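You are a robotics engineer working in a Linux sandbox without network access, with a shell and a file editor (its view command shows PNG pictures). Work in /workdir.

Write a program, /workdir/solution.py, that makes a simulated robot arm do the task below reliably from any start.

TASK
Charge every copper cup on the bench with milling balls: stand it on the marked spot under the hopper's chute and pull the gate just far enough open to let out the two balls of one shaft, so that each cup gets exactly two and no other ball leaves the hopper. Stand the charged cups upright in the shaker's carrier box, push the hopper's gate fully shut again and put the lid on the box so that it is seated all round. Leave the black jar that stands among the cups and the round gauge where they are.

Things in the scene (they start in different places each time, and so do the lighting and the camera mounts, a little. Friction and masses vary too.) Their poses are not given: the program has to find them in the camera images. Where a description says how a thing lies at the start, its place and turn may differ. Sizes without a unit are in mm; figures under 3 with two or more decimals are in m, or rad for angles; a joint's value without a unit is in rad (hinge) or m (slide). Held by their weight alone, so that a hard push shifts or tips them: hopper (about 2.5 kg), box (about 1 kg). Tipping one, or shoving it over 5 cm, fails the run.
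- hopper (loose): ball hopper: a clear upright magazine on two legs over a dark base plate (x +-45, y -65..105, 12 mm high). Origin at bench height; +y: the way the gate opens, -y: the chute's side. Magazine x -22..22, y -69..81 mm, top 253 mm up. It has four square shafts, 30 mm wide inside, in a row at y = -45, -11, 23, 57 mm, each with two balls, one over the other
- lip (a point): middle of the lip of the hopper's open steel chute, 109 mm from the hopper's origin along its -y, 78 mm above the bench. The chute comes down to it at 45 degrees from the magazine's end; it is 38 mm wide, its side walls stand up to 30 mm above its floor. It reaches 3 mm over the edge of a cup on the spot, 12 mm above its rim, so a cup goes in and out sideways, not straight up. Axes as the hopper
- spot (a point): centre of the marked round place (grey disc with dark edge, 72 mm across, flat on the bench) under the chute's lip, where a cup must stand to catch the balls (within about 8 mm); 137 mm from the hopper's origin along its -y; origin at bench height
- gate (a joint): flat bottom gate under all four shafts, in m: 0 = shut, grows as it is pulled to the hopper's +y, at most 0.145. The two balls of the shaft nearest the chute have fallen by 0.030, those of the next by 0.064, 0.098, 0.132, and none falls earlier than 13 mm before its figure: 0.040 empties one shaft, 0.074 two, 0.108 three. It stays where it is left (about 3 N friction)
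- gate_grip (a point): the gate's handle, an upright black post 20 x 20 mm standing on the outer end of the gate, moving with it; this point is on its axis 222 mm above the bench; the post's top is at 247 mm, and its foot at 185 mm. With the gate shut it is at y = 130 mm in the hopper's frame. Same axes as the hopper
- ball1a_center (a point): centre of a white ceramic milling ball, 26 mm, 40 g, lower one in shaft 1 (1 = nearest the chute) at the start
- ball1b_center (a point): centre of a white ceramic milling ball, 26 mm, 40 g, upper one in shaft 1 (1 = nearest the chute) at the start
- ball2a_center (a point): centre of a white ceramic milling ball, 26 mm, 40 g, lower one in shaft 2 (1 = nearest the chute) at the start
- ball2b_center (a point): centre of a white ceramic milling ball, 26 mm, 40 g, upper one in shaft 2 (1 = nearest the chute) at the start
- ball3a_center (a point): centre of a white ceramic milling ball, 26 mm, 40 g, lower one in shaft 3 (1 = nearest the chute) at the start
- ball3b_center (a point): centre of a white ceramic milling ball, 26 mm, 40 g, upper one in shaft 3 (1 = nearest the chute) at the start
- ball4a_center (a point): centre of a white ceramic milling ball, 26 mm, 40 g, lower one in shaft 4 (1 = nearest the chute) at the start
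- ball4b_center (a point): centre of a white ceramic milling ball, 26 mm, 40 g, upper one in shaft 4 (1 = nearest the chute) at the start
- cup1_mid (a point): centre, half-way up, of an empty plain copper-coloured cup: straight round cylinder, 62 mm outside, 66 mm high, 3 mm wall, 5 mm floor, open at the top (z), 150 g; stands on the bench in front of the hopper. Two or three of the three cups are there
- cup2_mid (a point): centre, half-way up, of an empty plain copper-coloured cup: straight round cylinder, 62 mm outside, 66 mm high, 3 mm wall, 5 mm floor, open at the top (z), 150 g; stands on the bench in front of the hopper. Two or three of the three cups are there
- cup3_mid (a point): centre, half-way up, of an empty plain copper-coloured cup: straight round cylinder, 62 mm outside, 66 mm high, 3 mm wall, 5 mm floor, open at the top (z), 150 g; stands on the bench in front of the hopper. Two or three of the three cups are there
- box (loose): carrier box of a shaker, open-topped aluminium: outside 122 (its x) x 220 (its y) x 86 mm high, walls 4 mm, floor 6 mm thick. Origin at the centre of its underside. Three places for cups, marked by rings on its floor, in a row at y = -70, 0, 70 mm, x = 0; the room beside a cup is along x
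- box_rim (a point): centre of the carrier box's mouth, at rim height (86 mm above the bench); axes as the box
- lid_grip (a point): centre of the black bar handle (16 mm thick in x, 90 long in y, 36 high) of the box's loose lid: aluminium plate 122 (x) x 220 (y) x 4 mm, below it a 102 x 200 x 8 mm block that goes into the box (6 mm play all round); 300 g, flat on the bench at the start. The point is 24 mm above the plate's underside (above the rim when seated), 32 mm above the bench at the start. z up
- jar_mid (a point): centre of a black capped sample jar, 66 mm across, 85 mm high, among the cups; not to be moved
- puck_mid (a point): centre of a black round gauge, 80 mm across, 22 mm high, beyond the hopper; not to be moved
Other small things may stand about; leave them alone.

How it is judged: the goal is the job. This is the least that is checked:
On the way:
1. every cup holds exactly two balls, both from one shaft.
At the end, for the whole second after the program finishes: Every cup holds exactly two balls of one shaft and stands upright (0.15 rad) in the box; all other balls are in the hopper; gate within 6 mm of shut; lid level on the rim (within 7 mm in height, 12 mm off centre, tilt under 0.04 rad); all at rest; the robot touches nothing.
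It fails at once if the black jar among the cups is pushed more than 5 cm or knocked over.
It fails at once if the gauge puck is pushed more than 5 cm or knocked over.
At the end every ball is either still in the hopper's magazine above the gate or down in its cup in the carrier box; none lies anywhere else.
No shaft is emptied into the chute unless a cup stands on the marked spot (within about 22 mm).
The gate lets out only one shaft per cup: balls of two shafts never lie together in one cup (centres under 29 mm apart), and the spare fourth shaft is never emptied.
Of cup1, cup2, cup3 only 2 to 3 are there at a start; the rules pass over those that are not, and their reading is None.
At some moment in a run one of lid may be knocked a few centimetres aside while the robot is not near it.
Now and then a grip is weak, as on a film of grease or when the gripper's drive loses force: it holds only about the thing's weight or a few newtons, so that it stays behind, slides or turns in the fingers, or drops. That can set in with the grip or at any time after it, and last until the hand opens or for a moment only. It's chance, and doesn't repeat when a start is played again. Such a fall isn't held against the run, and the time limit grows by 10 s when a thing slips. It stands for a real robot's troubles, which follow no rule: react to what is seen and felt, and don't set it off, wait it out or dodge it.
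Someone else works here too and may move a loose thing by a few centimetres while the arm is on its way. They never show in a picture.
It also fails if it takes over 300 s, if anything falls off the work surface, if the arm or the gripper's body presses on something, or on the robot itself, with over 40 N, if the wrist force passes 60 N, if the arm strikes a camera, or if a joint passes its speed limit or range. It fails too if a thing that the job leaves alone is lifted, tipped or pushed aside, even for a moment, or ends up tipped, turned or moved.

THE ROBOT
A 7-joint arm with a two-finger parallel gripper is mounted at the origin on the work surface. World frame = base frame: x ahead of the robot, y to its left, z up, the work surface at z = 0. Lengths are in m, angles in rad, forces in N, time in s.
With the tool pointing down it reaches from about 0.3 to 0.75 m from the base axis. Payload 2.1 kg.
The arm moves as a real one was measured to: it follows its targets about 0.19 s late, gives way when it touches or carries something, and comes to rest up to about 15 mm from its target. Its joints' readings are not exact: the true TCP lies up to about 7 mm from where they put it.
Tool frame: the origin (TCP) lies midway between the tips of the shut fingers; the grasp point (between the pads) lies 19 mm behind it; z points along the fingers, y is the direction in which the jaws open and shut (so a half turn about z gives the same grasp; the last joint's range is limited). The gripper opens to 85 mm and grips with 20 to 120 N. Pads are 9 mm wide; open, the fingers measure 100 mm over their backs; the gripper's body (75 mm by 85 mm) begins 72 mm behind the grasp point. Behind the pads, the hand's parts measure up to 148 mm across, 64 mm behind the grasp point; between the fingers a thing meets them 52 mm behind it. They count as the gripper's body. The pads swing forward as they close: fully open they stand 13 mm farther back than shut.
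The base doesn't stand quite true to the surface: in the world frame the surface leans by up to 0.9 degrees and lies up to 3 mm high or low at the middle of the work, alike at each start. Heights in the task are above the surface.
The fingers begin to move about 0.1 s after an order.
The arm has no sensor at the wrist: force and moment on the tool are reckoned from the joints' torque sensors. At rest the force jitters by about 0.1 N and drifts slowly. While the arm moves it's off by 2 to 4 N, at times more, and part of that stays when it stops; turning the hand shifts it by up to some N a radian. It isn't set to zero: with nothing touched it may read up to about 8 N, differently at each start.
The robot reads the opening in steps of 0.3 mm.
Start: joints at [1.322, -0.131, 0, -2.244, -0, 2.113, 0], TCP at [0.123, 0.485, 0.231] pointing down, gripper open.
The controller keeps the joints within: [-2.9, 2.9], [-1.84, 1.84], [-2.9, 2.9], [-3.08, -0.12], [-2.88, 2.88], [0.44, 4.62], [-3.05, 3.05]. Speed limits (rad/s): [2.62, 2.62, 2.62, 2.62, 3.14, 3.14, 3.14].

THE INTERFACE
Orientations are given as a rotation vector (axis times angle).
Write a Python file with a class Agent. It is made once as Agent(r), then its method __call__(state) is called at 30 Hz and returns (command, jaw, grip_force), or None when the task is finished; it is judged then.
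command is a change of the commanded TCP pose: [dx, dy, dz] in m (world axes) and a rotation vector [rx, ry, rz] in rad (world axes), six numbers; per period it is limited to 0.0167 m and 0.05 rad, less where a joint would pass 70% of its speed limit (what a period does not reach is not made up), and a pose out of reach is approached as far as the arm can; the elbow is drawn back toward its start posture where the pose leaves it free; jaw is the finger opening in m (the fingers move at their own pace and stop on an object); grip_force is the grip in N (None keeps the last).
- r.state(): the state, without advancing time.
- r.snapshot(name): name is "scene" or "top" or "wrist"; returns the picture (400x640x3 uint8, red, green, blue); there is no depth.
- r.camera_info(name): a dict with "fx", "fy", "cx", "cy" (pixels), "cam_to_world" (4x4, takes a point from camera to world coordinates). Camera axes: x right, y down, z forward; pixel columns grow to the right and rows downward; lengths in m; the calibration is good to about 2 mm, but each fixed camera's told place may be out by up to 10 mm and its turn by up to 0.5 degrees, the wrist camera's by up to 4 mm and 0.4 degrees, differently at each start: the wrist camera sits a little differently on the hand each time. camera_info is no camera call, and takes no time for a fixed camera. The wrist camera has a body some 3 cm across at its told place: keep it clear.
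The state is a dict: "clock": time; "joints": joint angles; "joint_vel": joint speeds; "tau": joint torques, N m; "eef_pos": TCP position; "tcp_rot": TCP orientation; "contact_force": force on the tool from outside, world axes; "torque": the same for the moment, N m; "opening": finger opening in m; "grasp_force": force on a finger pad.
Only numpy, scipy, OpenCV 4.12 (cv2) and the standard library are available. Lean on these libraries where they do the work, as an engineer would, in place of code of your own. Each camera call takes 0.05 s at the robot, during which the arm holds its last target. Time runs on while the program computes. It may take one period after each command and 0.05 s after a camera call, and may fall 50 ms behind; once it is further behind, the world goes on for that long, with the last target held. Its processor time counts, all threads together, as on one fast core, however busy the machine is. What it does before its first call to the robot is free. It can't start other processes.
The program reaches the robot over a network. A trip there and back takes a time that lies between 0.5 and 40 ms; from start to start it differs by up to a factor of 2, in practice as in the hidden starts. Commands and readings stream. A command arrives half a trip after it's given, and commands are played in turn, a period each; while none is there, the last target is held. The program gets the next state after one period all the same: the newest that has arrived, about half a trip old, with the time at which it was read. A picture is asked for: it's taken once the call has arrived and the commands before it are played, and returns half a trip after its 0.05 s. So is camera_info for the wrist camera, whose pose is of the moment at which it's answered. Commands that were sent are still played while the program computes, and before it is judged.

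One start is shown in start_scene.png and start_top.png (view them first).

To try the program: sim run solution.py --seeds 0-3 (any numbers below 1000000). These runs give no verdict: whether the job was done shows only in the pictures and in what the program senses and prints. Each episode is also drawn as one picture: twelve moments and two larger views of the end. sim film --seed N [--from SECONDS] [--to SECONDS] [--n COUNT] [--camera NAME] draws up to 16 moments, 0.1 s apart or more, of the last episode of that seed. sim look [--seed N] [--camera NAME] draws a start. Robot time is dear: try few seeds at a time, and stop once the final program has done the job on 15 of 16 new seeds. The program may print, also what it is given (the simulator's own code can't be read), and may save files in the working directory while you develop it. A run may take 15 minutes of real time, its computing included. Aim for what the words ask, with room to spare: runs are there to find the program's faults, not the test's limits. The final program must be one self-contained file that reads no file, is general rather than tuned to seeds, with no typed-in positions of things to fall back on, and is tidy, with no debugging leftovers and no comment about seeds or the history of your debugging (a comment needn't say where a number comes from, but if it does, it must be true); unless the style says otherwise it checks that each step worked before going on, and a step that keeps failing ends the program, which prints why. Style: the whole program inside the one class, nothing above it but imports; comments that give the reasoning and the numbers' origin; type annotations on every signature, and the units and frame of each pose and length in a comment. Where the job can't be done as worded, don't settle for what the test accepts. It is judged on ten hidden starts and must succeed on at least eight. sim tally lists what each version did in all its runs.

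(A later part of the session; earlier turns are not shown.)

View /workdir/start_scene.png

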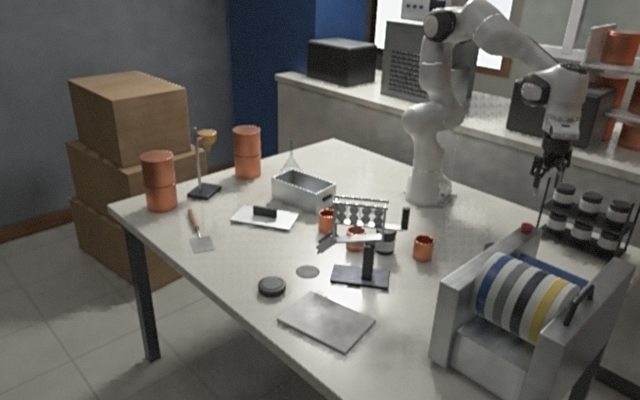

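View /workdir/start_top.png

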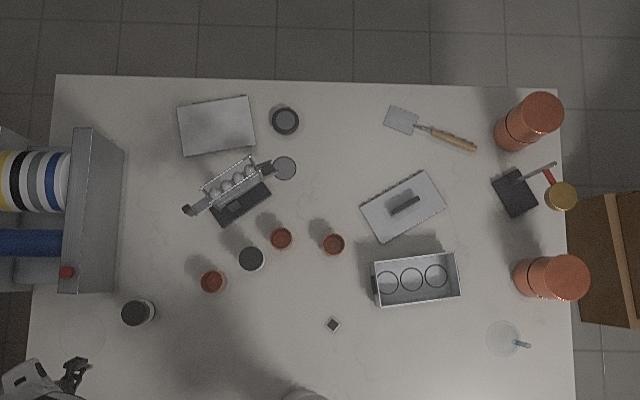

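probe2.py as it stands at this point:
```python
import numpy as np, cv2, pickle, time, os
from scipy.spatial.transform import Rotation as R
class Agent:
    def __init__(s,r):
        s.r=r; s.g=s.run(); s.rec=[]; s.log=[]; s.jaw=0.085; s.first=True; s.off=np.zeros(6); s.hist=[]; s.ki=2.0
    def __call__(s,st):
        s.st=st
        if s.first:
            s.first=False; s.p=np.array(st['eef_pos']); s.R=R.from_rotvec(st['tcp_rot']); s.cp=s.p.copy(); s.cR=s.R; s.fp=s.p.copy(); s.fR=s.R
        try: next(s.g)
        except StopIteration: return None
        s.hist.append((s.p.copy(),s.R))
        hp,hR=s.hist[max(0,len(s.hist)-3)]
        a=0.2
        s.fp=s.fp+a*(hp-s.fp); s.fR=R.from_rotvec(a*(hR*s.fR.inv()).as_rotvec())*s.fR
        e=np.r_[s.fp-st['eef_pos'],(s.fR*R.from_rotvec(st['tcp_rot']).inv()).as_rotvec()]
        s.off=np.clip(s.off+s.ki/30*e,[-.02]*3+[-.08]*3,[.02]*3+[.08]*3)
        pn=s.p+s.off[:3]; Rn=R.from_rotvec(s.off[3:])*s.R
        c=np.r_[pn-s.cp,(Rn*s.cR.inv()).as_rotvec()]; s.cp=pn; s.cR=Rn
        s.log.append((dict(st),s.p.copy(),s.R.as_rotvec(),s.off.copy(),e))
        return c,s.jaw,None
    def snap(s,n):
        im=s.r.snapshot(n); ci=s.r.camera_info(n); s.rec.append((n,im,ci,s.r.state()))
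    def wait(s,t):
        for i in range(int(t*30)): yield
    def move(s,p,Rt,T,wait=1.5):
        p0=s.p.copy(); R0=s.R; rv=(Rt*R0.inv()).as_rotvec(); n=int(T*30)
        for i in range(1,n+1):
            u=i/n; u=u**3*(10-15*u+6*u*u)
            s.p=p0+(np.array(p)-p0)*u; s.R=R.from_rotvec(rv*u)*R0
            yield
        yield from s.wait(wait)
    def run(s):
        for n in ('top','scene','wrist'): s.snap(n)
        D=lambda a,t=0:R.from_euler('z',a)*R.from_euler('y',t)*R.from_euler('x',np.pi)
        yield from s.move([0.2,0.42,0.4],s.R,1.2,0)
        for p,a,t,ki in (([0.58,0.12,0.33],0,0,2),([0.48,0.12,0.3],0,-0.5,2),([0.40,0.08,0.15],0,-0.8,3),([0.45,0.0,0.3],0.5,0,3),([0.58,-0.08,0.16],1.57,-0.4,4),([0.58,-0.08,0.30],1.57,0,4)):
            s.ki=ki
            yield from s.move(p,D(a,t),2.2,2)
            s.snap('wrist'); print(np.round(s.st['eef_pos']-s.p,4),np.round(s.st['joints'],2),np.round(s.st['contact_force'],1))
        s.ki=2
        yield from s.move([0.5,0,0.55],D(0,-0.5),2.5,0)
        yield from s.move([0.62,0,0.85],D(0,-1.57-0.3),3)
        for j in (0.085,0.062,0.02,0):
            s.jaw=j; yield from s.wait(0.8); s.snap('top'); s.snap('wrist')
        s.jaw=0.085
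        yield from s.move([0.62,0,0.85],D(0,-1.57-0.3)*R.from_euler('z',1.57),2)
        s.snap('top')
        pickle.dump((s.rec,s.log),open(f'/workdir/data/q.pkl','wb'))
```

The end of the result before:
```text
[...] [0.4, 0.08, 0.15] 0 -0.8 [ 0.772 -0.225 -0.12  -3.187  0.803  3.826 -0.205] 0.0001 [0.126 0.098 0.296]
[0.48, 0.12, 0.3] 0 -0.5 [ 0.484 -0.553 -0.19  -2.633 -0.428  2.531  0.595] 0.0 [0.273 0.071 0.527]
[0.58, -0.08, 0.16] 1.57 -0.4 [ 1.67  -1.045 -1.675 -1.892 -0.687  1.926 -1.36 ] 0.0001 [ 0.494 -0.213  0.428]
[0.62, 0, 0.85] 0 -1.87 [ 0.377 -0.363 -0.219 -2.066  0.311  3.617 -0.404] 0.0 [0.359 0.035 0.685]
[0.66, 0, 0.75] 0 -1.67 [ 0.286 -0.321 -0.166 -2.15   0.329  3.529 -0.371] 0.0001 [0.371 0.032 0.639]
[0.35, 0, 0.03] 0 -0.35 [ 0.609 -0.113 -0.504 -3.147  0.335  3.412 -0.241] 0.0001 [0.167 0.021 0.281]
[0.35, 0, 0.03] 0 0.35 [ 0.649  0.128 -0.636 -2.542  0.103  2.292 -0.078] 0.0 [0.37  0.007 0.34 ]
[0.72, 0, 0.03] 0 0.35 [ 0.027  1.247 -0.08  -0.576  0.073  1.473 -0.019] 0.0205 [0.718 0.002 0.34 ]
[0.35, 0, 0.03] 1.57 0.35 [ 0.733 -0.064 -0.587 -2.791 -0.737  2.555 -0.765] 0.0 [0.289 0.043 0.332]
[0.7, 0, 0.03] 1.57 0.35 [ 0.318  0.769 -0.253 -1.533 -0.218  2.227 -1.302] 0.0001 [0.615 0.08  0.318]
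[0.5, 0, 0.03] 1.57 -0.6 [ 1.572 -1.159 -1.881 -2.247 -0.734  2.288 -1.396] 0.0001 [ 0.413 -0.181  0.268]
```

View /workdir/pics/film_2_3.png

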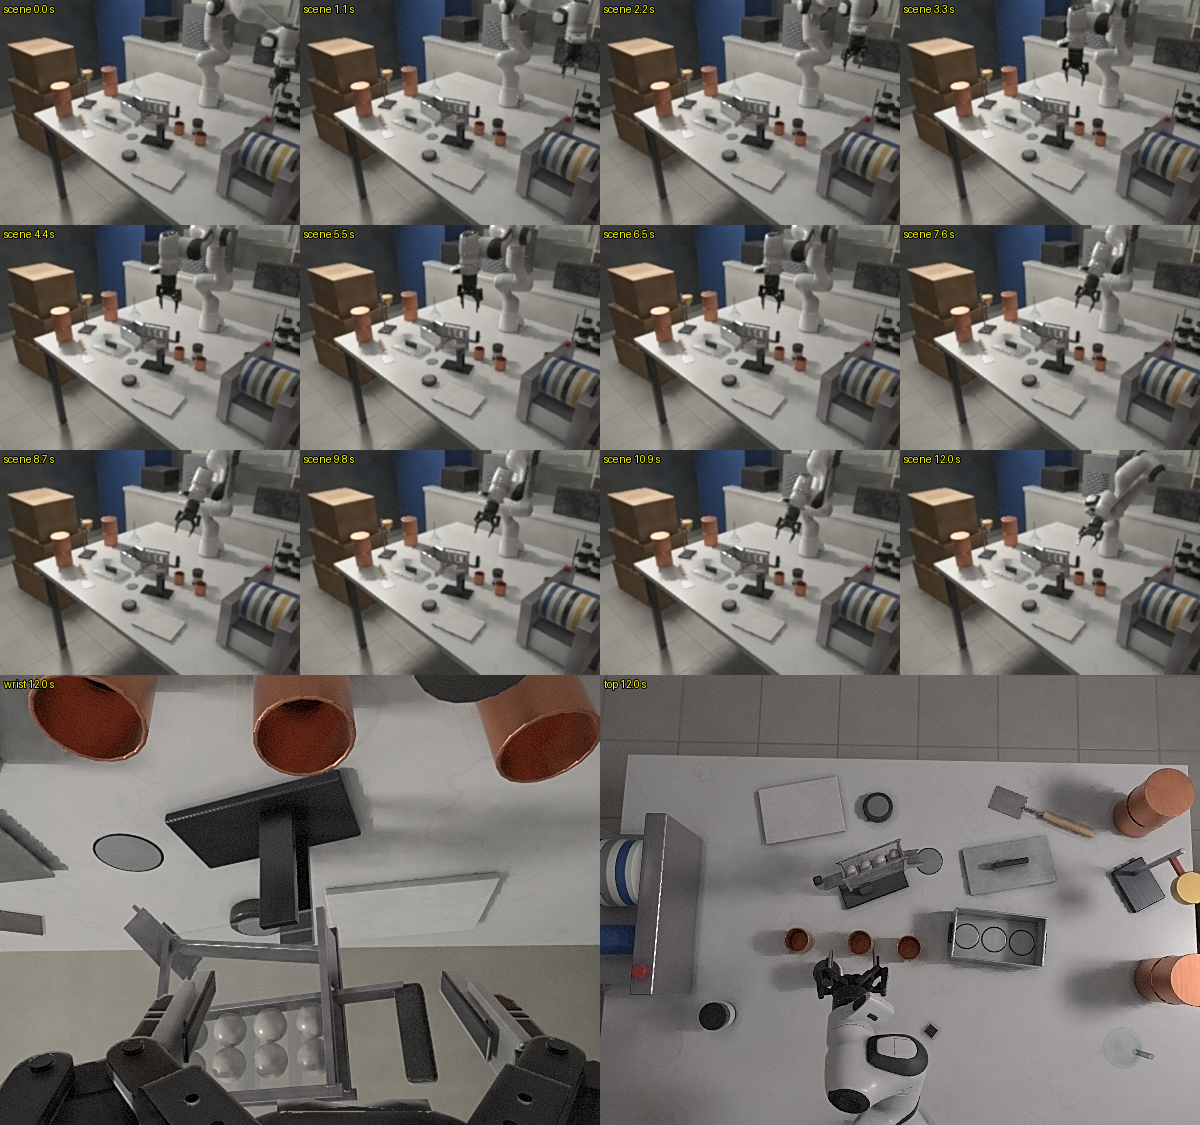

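```bash
cd /workdir; python3 - <<'E'
s=open('probe2.py').read()
s=s.replace("([0.40,0.08,0.15],0,-0.8,3)","([0.46,0.10,0.22],0,-0.35,3)").replace("[0.62,0,0.85],D(0,-1.57-0.3)","[0.7,0,0.85],D(0,-1.57-0.2)")
open('probe2.py','w').write(s)
E
sim run probe2.py --seeds 3;  python3 -c "
import cv2,numpy as np,pickle
rec,log=pickle.load(open('data/q.pkl','rb'))
I=[r[1][...,::-1] for r in rec if r[0]=='wrist'][1:]
cv2.imwrite('m.png',np.vstack([np.hstack(I[i:i+2]) for i in (0,2,4)]))
T=[r[1][...,::-1] for r in rec if r[0]=='top'][1:]
cv2.imwrite('m2.png',np.vstack([np.hstack([T[0],T[1]]),np.hstack([T[3],T[4]]),np.hstack([I[7],I[9]])]))
np.set_printoptions(precision=1,suppress=True,linewidth=150)
for st,p,rv,off,e in log[:800:6]: print('%.2f'%st['clock'],(st['eef_pos']-p)*1000,e*1000,off*1000,'%.2f'%st['joints'][2])
"
```

View /workdir/m.png

View /workdir/m2.png

```text
seed 3: ran (42.86 s, 0.16 s of it while the program computed)
  peaks (forces smoothed over 0.04 s; joint_speed as a share of its limit): {'wrist_N': 1.81, 'joint_speed': 0.49}; upsets: ['cup1 was moved 25 mm at 11.3 s']
  printed:
    [-0.0037  0.0023  0.0004] [ 0.38  0.09 -0.19 -1.72  0.03  1.8   0.19] [ 1.9  0.  -0.6]
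    [ 0.0025 -0.0002 -0.0001] [ 0.24 -0.54  0.05 -2.64 -0.22  2.58  0.45] [-0.2  0.1  0.1]
    [ 0.0007  0.0003 -0.0006] [ 0.23 -0.43  0.01 -2.7  -0.15  2.6   0.36] [ 0.5  0.7 -0.6]
    [-0.0034  0.0001  0.0001] [ 0.12 -0.34 -0.1  -2.27 -0.04  1.93 -0.47] [ 2.6 -0.3  0.8]
    [-0.0002 -0.0007  0.0013] [-0.27  0.28 -0.03 -1.92  0.44  2.04 -2.11] [0.5 0.3 1.1]
    [ 0.0003 -0.0001 -0.0003] [-0.16  0.08  0.03 -1.81 -0.    1.89 -1.7 ] [1.  1.2 0.1]
seed 3 drawn, picture: /workdir/pics/film_3_3.png
1 run
0.00 [-0.  0. -0.] [ 0. -0.  0. -0.  0.  0.] [ 0. -0.  0. -0.  0.  0.] -0.00
0.40 [-4.1  3.5 -9. ] [ 0.5 -0.4  1.1 -0.   0.1 -0. ] [ 0.1 -0.1  0.1 -0.   0.  -0. ] -0.00
0.60 [-17.2  15.9 -41.4] [ 4.4 -5.  13.2 -1.3 -0.3  4.6] [ 1.1 -1.1  3.  -0.2 -0.   0.6] -0.00
0.80 [-28.3  26.5 -69.1] [ 7.8 -9.2 24.2  4.1 -5.3 11.3] [ 3.8 -4.2 11.4  0.5 -1.1  4.4] -0.02
1.00 [-24.8  25.5 -58.7] [  4.1  -8.   13.3  -1.1 -12.5  11.9] [ 6.3 -7.9 19.2  1.5 -5.   9.1] -0.06
1.20 [-10.8  10.4 -20.2] [ -2.4   0.8  -8.7 -16.7 -10.6   9.6] [ 6.3 -9.2 19.  -2.5 -9.8 13.4] -0.09
1.40 [ 0.3 -3.8 11.6] [ -4.6   7.5 -21.2 -25.1  -4.8   5.6] [  4.7  -7.   12.  -11.7 -12.7  16.3] -0.10
1.60 [-2.9 -2.2 14.3] [ -1.6   5.8 -16.2 -18.8  -3.2  -0.5] [  3.4  -4.2   4.3 -20.7 -14.   17.3] -0.10
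1.80 [-19.5  12.5   9.9] [  4.6  -0.7  -7.9  -1.1  -4.3 -23.3] [  4.1  -3.3  -0.2 -24.2 -15.5  12.4] -0.09
2.00 [-39.5  30.3   8.1] [  8.8  -6.1  -2.7  17.9  -5.2 -50.4] [  7.1  -5.   -2.  -20.3 -17.5  -3.7] -0.10
2.20 [-53.   46.3   8.8] [  6.6  -9.7  -0.3  27.4  -5.9 -53.5] [ 10.4  -8.3  -2.5 -10.2 -19.8 -25.3] -0.12
2.40 [-58.2  54.    9.7] [  0.2  -8.2   0.9  19.3  -5.2 -41. ] [ 11.5 -12.1  -2.2  -0.7 -22.1 -44.1] -0.18
2.60 [-61.3  49.2  11.8] [ -1.2   0.1  -0.3  -0.7  -0.7 -23.6] [ 10.9 -13.6  -2.    2.7 -23.3 -56.5] -0.24
2.80 [-63.1  37.3  11.4] [  3.9   9.4  -0.5 -18.5   9.9  -7.6] [ 11.5 -11.4  -2.5  -2.4 -21.3 -62. ] -0.31
3.00 [-55.5  21.7   7.2] [ 6.9 16.6  1.8 -4.4 21.5  5.2] [ 14.   -5.8  -2.   -7.6 -14.7 -62. ] -0.36
3.20 [-36.8  11.    4.2] [ 3.7 15.1  1.9  9.9 21.  18.5] [ 16.3   0.8  -1.3  -5.3  -5.9 -56.8] -0.38
3.40 [-9.4  4.4 -0.8] [-7.2  8.8  3.9 12.5 23.1 28.6] [ 15.4   5.4  -0.2  -0.7   2.9 -46.9] -0.39
3.60 [ 9.4 -1.  -5.7] [-14.6   5.1   6.6  16.3  15.5  30.7] [ 10.5   8.    2.1   5.2  10.8 -34.5] -0.38
3.80 [11.8  1.2 -4.8] [-13.2  -0.1   5.1  16.2   5.6  20.2] [  4.7   8.9   4.6  11.9  14.5 -24.4] -0.35
4.00 [10.2  4.1 -2.8] [-10.5  -3.8   2.8  13.6   0.3  11.7] [  0.1   7.9   5.9  17.8  15.4 -18.5] -0.33
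4.20 [ 8.7  4.  -1.6] [-8.8 -3.9  1.6 10.  -2.7 10.5] [ -3.7   6.2   6.9  22.4  14.7 -14.3] -0.31
4.40 [7.6 2.9 1.8] [-7.6 -2.9 -1.8  5.  -2.  11.8] [-6.9  4.9  6.8 25.3 13.7 -9.8] -0.29
4.60 [5.5 2.2 3.4] [-5.5 -2.2 -3.4  0.2 -2.1 12.2] [-9.5  3.9  5.5 26.1 13.1 -5. ] -0.27
4.80 [1.5 2.  2.5] [-1.5 -2.  -2.5 -3.3 -7.1 11.3] [-10.8   3.1   4.3  25.4  11.2  -0.3] -0.25
5.00 [-1.9  1.9  1.3] [  1.9  -1.9  -1.3  -5.9 -11.8  10.4] [-10.6   2.3   3.6  23.4   7.2   4. ] -0.23
5.20 [-3.9  2.   0.7] [  3.9  -2.   -0.7  -7.9 -14.5   9.7] [-9.3  1.5  3.2 20.6  1.7  8. ] -0.22
5.40 [-4.7  2.1  0.6] [  4.7  -2.1  -0.6  -9.4 -15.6   7.8] [-7.5  0.7  3.  17.  -4.4 11.5] -0.20
5.60 [-3.7  2.3  0.4] [  3.7  -2.3  -0.4 -11.4 -12.4   5.4] [ -5.8  -0.2   2.8  12.8 -10.   14.1] -0.19
5.88 [-1.2  2.6  0.4] [  2.1  -2.6  -0.1 -13.5  -8.4   3.2] [ -4.8  -1.2   2.7   7.6 -13.6  15.6] -0.18
6.08 [4.4 3.3 1.2] [ -0.6  -3.3  -0.1 -15.8  -9.9   2.3] [ -4.5  -2.4   2.7   1.7 -17.2  16.7] -0.17
6.28 [13.6  2.7  2.3] [ -5.6  -2.7   0.1 -12.5 -13.   -4.9] [ -5.8  -3.6   2.7  -4.  -21.8  16.2] -0.15
6.47 [22.5  1.5  3.9] [-10.3  -1.5  -0.2  -7.  -15.7 -19. ] [ -9.2  -4.4   2.7  -7.7 -27.7  11. ] -0.14
6.67 [26.9  1.2  5.8] [-11.7  -1.2  -1.2  -1.9 -16.6 -20. ] [-13.8  -4.9   2.4  -9.3 -34.3   2.7] -0.12
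6.88 [24.9  2.   6.8] [ -8.4  -2.   -1.9   0.9 -14.8 -14. ] [-17.8  -5.6   1.7  -9.3 -40.6  -4. ] -0.09
7.08 [17.6  2.4  6. ] [-2.  -2.4 -1.3  1.4 -9.9 -8.9] [-19.8  -6.5   1.   -8.8 -45.4  -8.3] -0.06
7.28 [8.  1.7 3.3] [ 4.8 -1.7  0.6  0.8 -2.8 -6. ] [-19.   -7.3   0.9  -8.3 -47.8 -11.1] -0.02
7.47 [-1.2  0.3  0.2] [ 9.9 -0.3  2.4 -0.   4.8 -4.3] [-15.8  -7.7   1.6  -8.2 -47.1 -13.1] 0.01
7.67 [-7.8 -1.4 -1.7] [12.2  1.4  3.  -0.4 11.3 -2.6] [-11.2  -7.4   2.8  -8.3 -43.6 -14.4] 0.03
7.88 [-10.1  -2.6  -1.7] [11.5  2.6  2.1 -0.6 13.9 -0.9] [ -6.4  -6.5   3.8  -8.6 -38.3 -15. ] 0.04
8.07 [-9.1 -3.4 -0.8] [ 9.4  3.4  0.9 -0.3 13.3  0.9] [ -2.3  -5.3   4.3  -8.8 -32.8 -15. ] 0.04
8.28 [-8.9 -4.  -0.8] [ 9.   4.   0.8  0.6 12.4  2.2] [  1.3  -3.8   4.6  -8.7 -27.8 -14.3] 0.05
8.47 [-7.4 -3.5  0.2] [ 7.5  3.5 -0.2  1.3 13.3  2. ] [  4.7  -2.3   4.8  -8.3 -22.6 -13.4] 0.05
8.68 [-4.  -2.4  0.9] [ 4.   2.4 -0.9  2.  12.3  1.6] [  6.9  -1.1   4.5  -7.6 -17.4 -12.7] 0.05
8.88 [-0.7 -1.2  0.7] [ 0.7  1.2 -0.7  2.7  9.6  1.4] [  7.7  -0.4   4.2  -6.7 -13.1 -12. ] 0.05
9.07 [ 1.5 -0.5  0.1] [-1.5  0.5 -0.1  3.1  7.   1.3] [  7.4  -0.1   4.1  -5.5 -10.  -11.5] 0.05
9.28 [ 2.4 -0.2 -0.1] [-2.4  0.2  0.1  3.1  6.1  1.3] [  6.5  -0.    4.1  -4.2  -7.4 -11. ] 0.05
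9.47 [ 2.5 -0.2 -0. ] [-2.5  0.2  0.   3.2  6.   1.3] [  5.5   0.1   4.1  -2.9  -5.  -10.5] 0.05
9.68 [ 2.5 -0.2 -0. ] [-2.5  0.2  0.   3.2  6.1  1.2] [  4.5   0.1   4.1  -1.7  -2.6 -10. ] 0.05
9.88 [ 2.5 -0.2 -0.1] [-2.5  0.2  0.1  3.2  6.   1.2] [ 3.4  0.2  4.1 -0.3  0.  -9.5] 0.05
10.15 [2.7 0.  0.8] [-2.5  0.2 -0.1  3.2  6.2  1.3] [ 1.9  0.3  4.1  1.6  3.7 -8.7] 0.05
10.35 [3.5 0.8 4.2] [-2.7 -0.1 -1.2  3.4  7.9  1.5] [ 0.3  0.3  3.8  3.6  8.  -8. ] 0.05
10.55 [ 3.7  2.  10. ] [-2.1 -0.4 -3.5  2.8  7.6  5.1] [-1.1  0.1  2.3  5.5 12.7 -6. ] 0.05
10.75 [ 4.1  4.1 16.2] [-1.7 -1.6 -6.4  1.6  6.9  9.7] [-2.2 -0.5 -0.9  6.7 17.  -1.1] 0.05
10.95 [ 3.8  4.4 17. ] [-0.8 -1.4 -4.8  3.   1.3  8.1] [-3.  -1.6 -4.4  8.  19.7  4.3] 0.04
11.15 [ 1.9  1.7 13.5] [  1.4   1.6  -0.3   6.  -10.1   5.7] [-2.7 -1.4 -5.7 10.9 16.5  8.3] 0.03
11.35 [-0.1 -0.2 10.3] [  3.2   3.3   2.2   7.8 -17.7   3.3] [-1.1  0.3 -4.9 15.3  7.4 10.9] 0.02
11.55 [0.2 0.4 8. ] [  2.4   2.2   2.2   4.7 -12.7   0.1] [ 0.6  2.  -3.5 19.  -1.9 11.7] 0.01
11.75 [0.9 1.3 5. ] [ 0.8  0.5  2.   0.7 -5.7 -1.8] [ 1.4  2.7 -2.3 20.4 -6.9 11. ] 0.01
11.95 [1.  1.8 1.7] [-0.1 -0.9  1.8 -1.5 -2.3 -2.5] [ 1.6  2.4 -1.2 20.  -9.   9.6] 0.00
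12.15 [ 0.7  1.8 -0.2] [-0.4 -1.5  1.3 -2.3 -1.2 -2. ] [  1.4   1.7  -0.2  18.8 -10.    8.3] 0.00
12.35 [ 0.6  1.9 -0.2] [-0.6 -1.8  0.5 -2.7  0.1 -1.7] [  1.1   0.6   0.2  17.3 -10.2   7.2] 0.00
12.55 [ 0.7  1.4 -0.3] [-0.7 -1.4  0.3 -2.5  0.4 -1.1] [  0.7  -0.3   0.5  15.7 -10.1   6.3] 0.00
12.75 [ 1.   0.3 -0.2] [-1.  -0.3  0.3 -2.   0.6 -0.1] [ 0.2 -0.8  0.6 14.4 -9.8  6. ] 0.00
12.95 [ 1.1 -0.4 -0.2] [-1.1  0.4  0.2 -1.6  0.6  0.4] [-0.5 -0.6  0.8 13.3 -9.4  6.2] 0.00
13.15 [ 1.2 -0.5 -0.2] [-1.2  0.5  0.2 -1.5  0.6  0.3] [-1.2 -0.3  0.9 12.4 -9.1  6.5] 0.00
13.35 [ 1.1 -0.6 -0.3] [-1.1  0.6  0.3 -1.5  0.5  0.2] [-1.8  0.   1.1 11.5 -8.8  6.6] 0.00
13.55 [ 0.9 -0.1 -0.5] [-0.9  0.1  0.5 -1.3  0.2 -0.4] [-2.4  0.2  1.3 10.6 -8.6  6.5] 0.01
13.75 [ 0.7  0.4 -0.6] [-0.7 -0.4  0.6 -0.6  0.1 -1.3] [-2.9  0.1  1.6 10.1 -8.5  5.9] 0.01
13.95 [ 0.6  0.5 -0.6] [-0.6 -0.5  0.6 -0.3  0.2 -1.1] [-3.3 -0.2  2.   9.8 -8.4  5.1] 0.01
14.15 [ 0.7  0.3 -0.6] [-0.7 -0.3  0.6 -0.1  0.2 -0.4] [-3.7 -0.4  2.3  9.7 -8.3  4.7] 0.01
14.43 [ 0.8  1.2 -1.4] [-0.7 -0.3  0.7 -0.5  0.5  1.1] [-4.1 -0.6  2.7  9.6 -8.1  4.9] 0.01
14.63 [ 1.3  5.6 -5. ] [-0.9 -1.7  2.  -1.4  5.6  4.4] [-4.5 -1.1  3.5  9.  -6.4  6.7] 0.01
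14.83 [  0.8  11.5 -12. ] [ 0.  -3.5  5.6 -0.8 15.4  7.9] [-5.  -3.   5.8  8.1  0.8 10.5] 0.01
15.03 [ -1.2  11.  -16.9] [ 2.4  1.2  7.1  5.4 14.  15. ] [-4.  -3.7 10.   9.7  9.8 17.7] -0.02
15.23 [ -0.5   9.2 -14.4] [ 2.   6.   2.3  8.9 11.  17.7] [-2.6 -1.  12.8 14.5 17.1 28. ] -0.07
15.43 [-1.2 11.2 -9.1] [ 2.9  5.3 -4.   5.3  9.5 10.9] [-1.2  2.5 11.9 18.8 23.  36.7] -0.12
15.63 [-3.4 13.4 -4.7] [ 4.9  2.2 -7.8 -0.2  9.4  0.1] [ 1.3  4.6  7.9 20.  28.8 39.4] -0.15
15.83 [-2.6 13.2 -4.5] [ 3.9 -0.4 -5.7 -2.2  4.3 -9.4] [ 4.1  5.   3.8 19.  32.9 36. ] -0.18
16.03 [ 0.5 11.3 -5.8] [  0.3  -2.6  -1.1  -1.1  -4.8 -15.8] [ 5.2  4.   1.9 18.  32.3 27.9] -0.19
16.23 [ 3.7  7.1 -5.2] [ -3.3  -2.7   1.7   1.5 -11.4 -16.2] [ 4.1  2.1  2.4 18.2 26.9 17.9] -0.20
16.43 [ 5.   1.  -3.1] [ -4.8   0.4   2.    1.9 -12.1 -10.9] [ 1.5  1.5  3.7 19.4 19.4  9.8] -0.19
16.63 [ 4.9 -2.2 -2.2] [-4.8  2.5  1.9  1.2 -9.1 -2.7] [-1.4  2.6  4.8 20.2 13.3  6.1] -0.19
16.83 [ 4.8 -1.2 -1.8] [-4.8  1.3  1.7  1.6 -7.5 -0.3] [-4.3  3.8  5.9 21.   8.4  5.6] -0.17
17.03 [ 4.5  0.3 -0.1] [-4.5 -0.3  0.1  1.8 -4.9  0. ] [-7.2  4.   6.4 22.1  4.8  5.5] -0.16
17.23 [3.6 0.6 2.6] [-3.6 -0.6 -2.6  1.3 -1.7  2.1] [-9.6  3.7  5.5 23.1  2.9  6.1] -0.15
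17.43 [1.3 0.2 3. ] [-1.3 -0.2 -3.   0.4 -0.8  3.1] [-11.    3.4   3.6  23.5   2.6   7.9] -0.14
17.63 [-1.7 -0.1  1.4] [ 1.7  0.1 -1.4 -0.4 -3.9  1.7] [-10.7   3.5   2.4  23.5   1.    9.3] -0.13
17.83 [-3.3 -0.2 -0. ] [ 3.3  0.2  0.  -0.6 -7.   0.3] [-9.   3.6  2.1 23.1 -2.5  9.8] -0.12
18.03 [-3.5  0.1 -0.1] [ 3.5 -0.1  0.1 -0.5 -7.2 -0.8] [-6.9  3.6  2.2 22.8 -6.9  9.6] -0.12
18.23 [-3.5  0.2 -0. ] [ 3.5 -0.2  0.  -0.4 -7.1 -0.8] [ -4.8   3.5   2.2  22.6 -11.2   9. ] -0.11
18.43 [-3.4  0.1  0.1] [ 3.4 -0.1 -0.1 -0.4 -6.5 -0.5] [ -2.6   3.5   2.2  22.4 -15.5   8.6] -0.10
18.71 [-3.3  0.9  2.1] [ 2.2 -0.2 -0.8 -0.  -1.8  0.9] [ -0.6   3.4   1.7  22.1 -18.    8.7] -0.10
18.91 [-7.1  4.2  8.9] [ 2.1 -1.2 -3.6  2.6  2.3  8.1] [  1.    2.9   0.   23.1 -17.6  12.4] -0.10
19.11 [-13.9   9.8  17.9] [ 3.4 -3.4 -6.6  7.4  5.7 15.3] [  3.2   1.   -4.5  27.4 -13.9  22.6] -0.10
19.31 [-20.   13.7  22.3] [ 4.2 -3.9 -5.2  5.3  3.1 17.2] [  6.4  -2.2  -9.4  33.  -10.1  36.1] -0.13
19.51 [-25.   13.9  20.8] [ 5.2 -1.7  0.5 -3.9 -2.8 13.4] [ 10.   -4.4 -11.2  33.1 -10.5  48.4] -0.19
19.71 [-29.8  13.3  17.4] [  8.4  -0.2   5.6 -10.7  -7.2   5.7] [ 15.8  -4.9  -7.8  26.3 -15.1  55.7] -0.24
19.91 [-24.8  11.7  19.4] [ 4.6  0.7  2.4 -6.2  0.3 -2.6] [ 20.   -4.7  -4.5  18.8 -19.1  56.1] -0.26
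20.11 [-12.5   6.5  17.6] [-4.2  3.8  0.3 10.1 15.2 -7.3] [ 18.6  -2.7  -4.   21.8 -10.   52.1] -0.26
20.31 [-5.5  2.7  8.9] [ -5.8   4.2   3.2  11.9   5.5 -16.7] [14.3  0.7 -2.5 31.8 -1.6 42. ] -0.23
20.51 [ 0.2  0.9 -0.9] [ -5.9   2.6   7.    2.7  -5.5 -22.6] [ 9.5  3.4  2.  37.3 -2.8 25.3] -0.19
20.71 [ 3.9 -0.2 -5. ] [ -5.7   1.3   6.9  -5.1  -6.8 -18.4] [ 4.9  4.8  7.9 35.3 -8.5  8.5] -0.16
20.91 [ 5.2  0.2 -3.1] [-5.6  0.1  3.6 -7.4 -3.5 -9.2] [  0.4   5.3  11.9  30.2 -12.4  -1.5] -0.14
21.11 [6.7 0.9 2.2] [ -6.8  -0.9  -2.  -10.    5.3  -6.6] [ -4.6   4.9  12.3  23.1 -11.5  -7.5] -0.13
21.31 [4.2 1.8 5.9] [ -4.2  -1.8  -5.9 -14.5   8.8  -4.2] [ -9.2   3.9   8.5  13.2  -4.8 -11.7] -0.11
21.51 [-1.9  3.6  4.7] [  1.9  -3.6  -4.7 -21.2   2.3  -2.3] [ -9.8   1.6   4.1  -1.5  -0.4 -14.1] -0.10
21.71 [-4.1  4.3  1.4] [  4.1  -4.3  -1.4 -21.6  -0.    0.7] [ -6.9  -1.8   1.8 -19.6  -0.2 -14.7] -0.09
21.91 [-3.1  2.6 -0.4] [ 3.1 -2.6  0.4 -7.3  0.6  2.4] [ -4.   -4.5   1.7 -30.7   0.  -13.2] -0.08
22.11 [-2.4  1.  -1.2] [ 2.4 -1.   1.2  4.6  0.4  1.9] [ -1.9  -5.8   2.4 -30.3   0.6 -11.4] -0.07
22.31 [-2.6  0.2 -1.4] [ 2.6 -0.2  1.4  6.5  0.   1.1] [  0.1  -6.2   3.5 -25.1   0.6 -10.4] -0.05
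22.51 [-2.1 -0.5 -0.7] [2.1 0.5 0.7 4.2 1.9 2.4] [  2.   -6.    4.3 -21.    1.3  -9. ] -0.04
22.71 [-0.2 -0.7  1.3] [ 0.2  0.7 -1.3  2.8  6.6  2.3] [  2.8  -5.5   4.  -18.4   5.   -7. ] -0.03
22.98 [ 0.9 -0.2  1. ] [-0.9  0.2 -2.3  2.3  8.4  1.4] [  2.2  -5.2   2.2 -16.3  11.7  -5.7] -0.02
23.18 [ 0.5 -0.2 -5.6] [-0.5  0.2  0.2 -0.4  5.3  1. ] [  1.6  -5.1   1.3 -15.5  17.2  -4.8] -0.01
23.38 [  1.7  -1.1 -17. ] [-1.7  1.1  5.7 -4.8  0.7  0.4] [  0.9  -4.6   3.9 -17.9  19.2  -4.3] -0.01
23.58 [  5.3  -2.5 -28. ] [-5.3  2.5 10.9 -9.6 -3.1 -0.7] [ -2.3  -3.   11.2 -23.9  18.1  -4.4] 0.01
23.78 [  5.4  -2.6 -28.3] [ -5.4   2.6   7.  -11.2  -5.3  -2.4] [ -6.8  -0.8  18.7 -32.9  14.3  -5.8] 0.02
23.98 [  2.3   0.7 -19.4] [-2.3 -0.7 -3.6 -4.8 -1.9 -3.9] [ -9.9  -0.1  19.3 -39.2  11.4  -8.6] 0.02
24.18 [ -2.3   3.8 -12.2] [ 2.3 -3.8 -9.6  3.3  2.4 -3.4] [ -9.6  -2.3  13.  -39.2  12.1 -11.5] 0.03
24.38 [ -5.1   2.9 -11.6] [ 5.1 -2.9 -6.3  6.8  2.3 -1. ] [ -6.2  -5.2   6.3 -34.5  14.3 -13.2] 0.04
24.58 [ -4.   -0.4 -12.6] [ 4.   0.4  0.4  5.9 -0.8  1.1] [ -2.4  -6.    4.5 -29.3  14.7 -13. ] 0.04
24.78 [-1.9 -1.9 -7.9] [ 1.9  1.9  1.8  3.9 -1.5  1.5] [ -0.2  -4.8   6.  -25.5  13.5 -11.8] 0.04
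24.98 [ 0.3 -1.1 -0.9] [-0.3  1.1 -1.   2.   0.6  0.9] [  0.3  -3.6   6.2 -23.3  13.2 -10.9] 0.04
25.18 [1.  0.2 1.4] [-1.  -0.2 -1.9 -0.6  1.4 -0. ] [ -0.4  -3.4   4.7 -22.8  14.2 -10.6] 0.04
25.38 [0.8 0.4 1.3] [-0.8 -0.4 -1.4 -1.7  0.6 -0.3] [ -1.1  -3.7   3.4 -23.9  14.9 -10.8] 0.04
25.58 [0.7 0.4 1.2] [-0.7 -0.4 -1.2 -1.4  0.2 -0.4] [ -1.7  -4.    2.4 -25.2  15.2 -11.1] 0.04
25.78 [0.7 0.2 0.7] [-0.7 -0.2 -0.7 -0.3 -0.7 -0.2] [ -2.2  -4.3   1.7 -25.8  14.9 -11.4] 0.04
25.98 [0.7 0.3 0.2] [-0.7 -0.3 -0.2  0.2 -1.7 -0.3] [ -2.7  -4.5   1.3 -25.8  13.8 -11.6] 0.04
26.18 [ 0.6 -0.   0.1] [-0.6  0.  -0.1  0.4 -1.9  0.3] [ -3.2  -4.7   1.2 -25.6  12.4 -11.6] 0.04
26.38 [ 0.6 -0.4  0.2] [-0.6  0.4 -0.2  0.5 -1.7  0.9] [ -3.7  -4.5   1.1 -25.2  11.  -11.1] 0.03
26.58 [ 0.5 -0.5  0.2] [-0.5  0.5 -0.2  0.7 -1.9  1. ] [ -4.1  -4.1   0.9 -24.7   9.6 -10.2] 0.03
26.78 [ 0.5 -0.2  0.1] [-0.5  0.2 -0.1  0.8 -2.   0.6] [ -4.6  -3.8   0.8 -24.1   8.   -9.5] 0.03
26.98 [ 0.3 -0.1 -0.3] [-0.3  0.1  0.3  0.8 -2.8  0.5] [ -4.9  -3.7   0.9 -23.5   6.3  -9.1] 0.03
27.27 [ 0.5 -0.7 -2.5] [-0.   0.3  0.9  1.1 -4.  -0.6] [ -4.9  -3.7   1.1 -23.2   4.8  -9. ] 0.03
```

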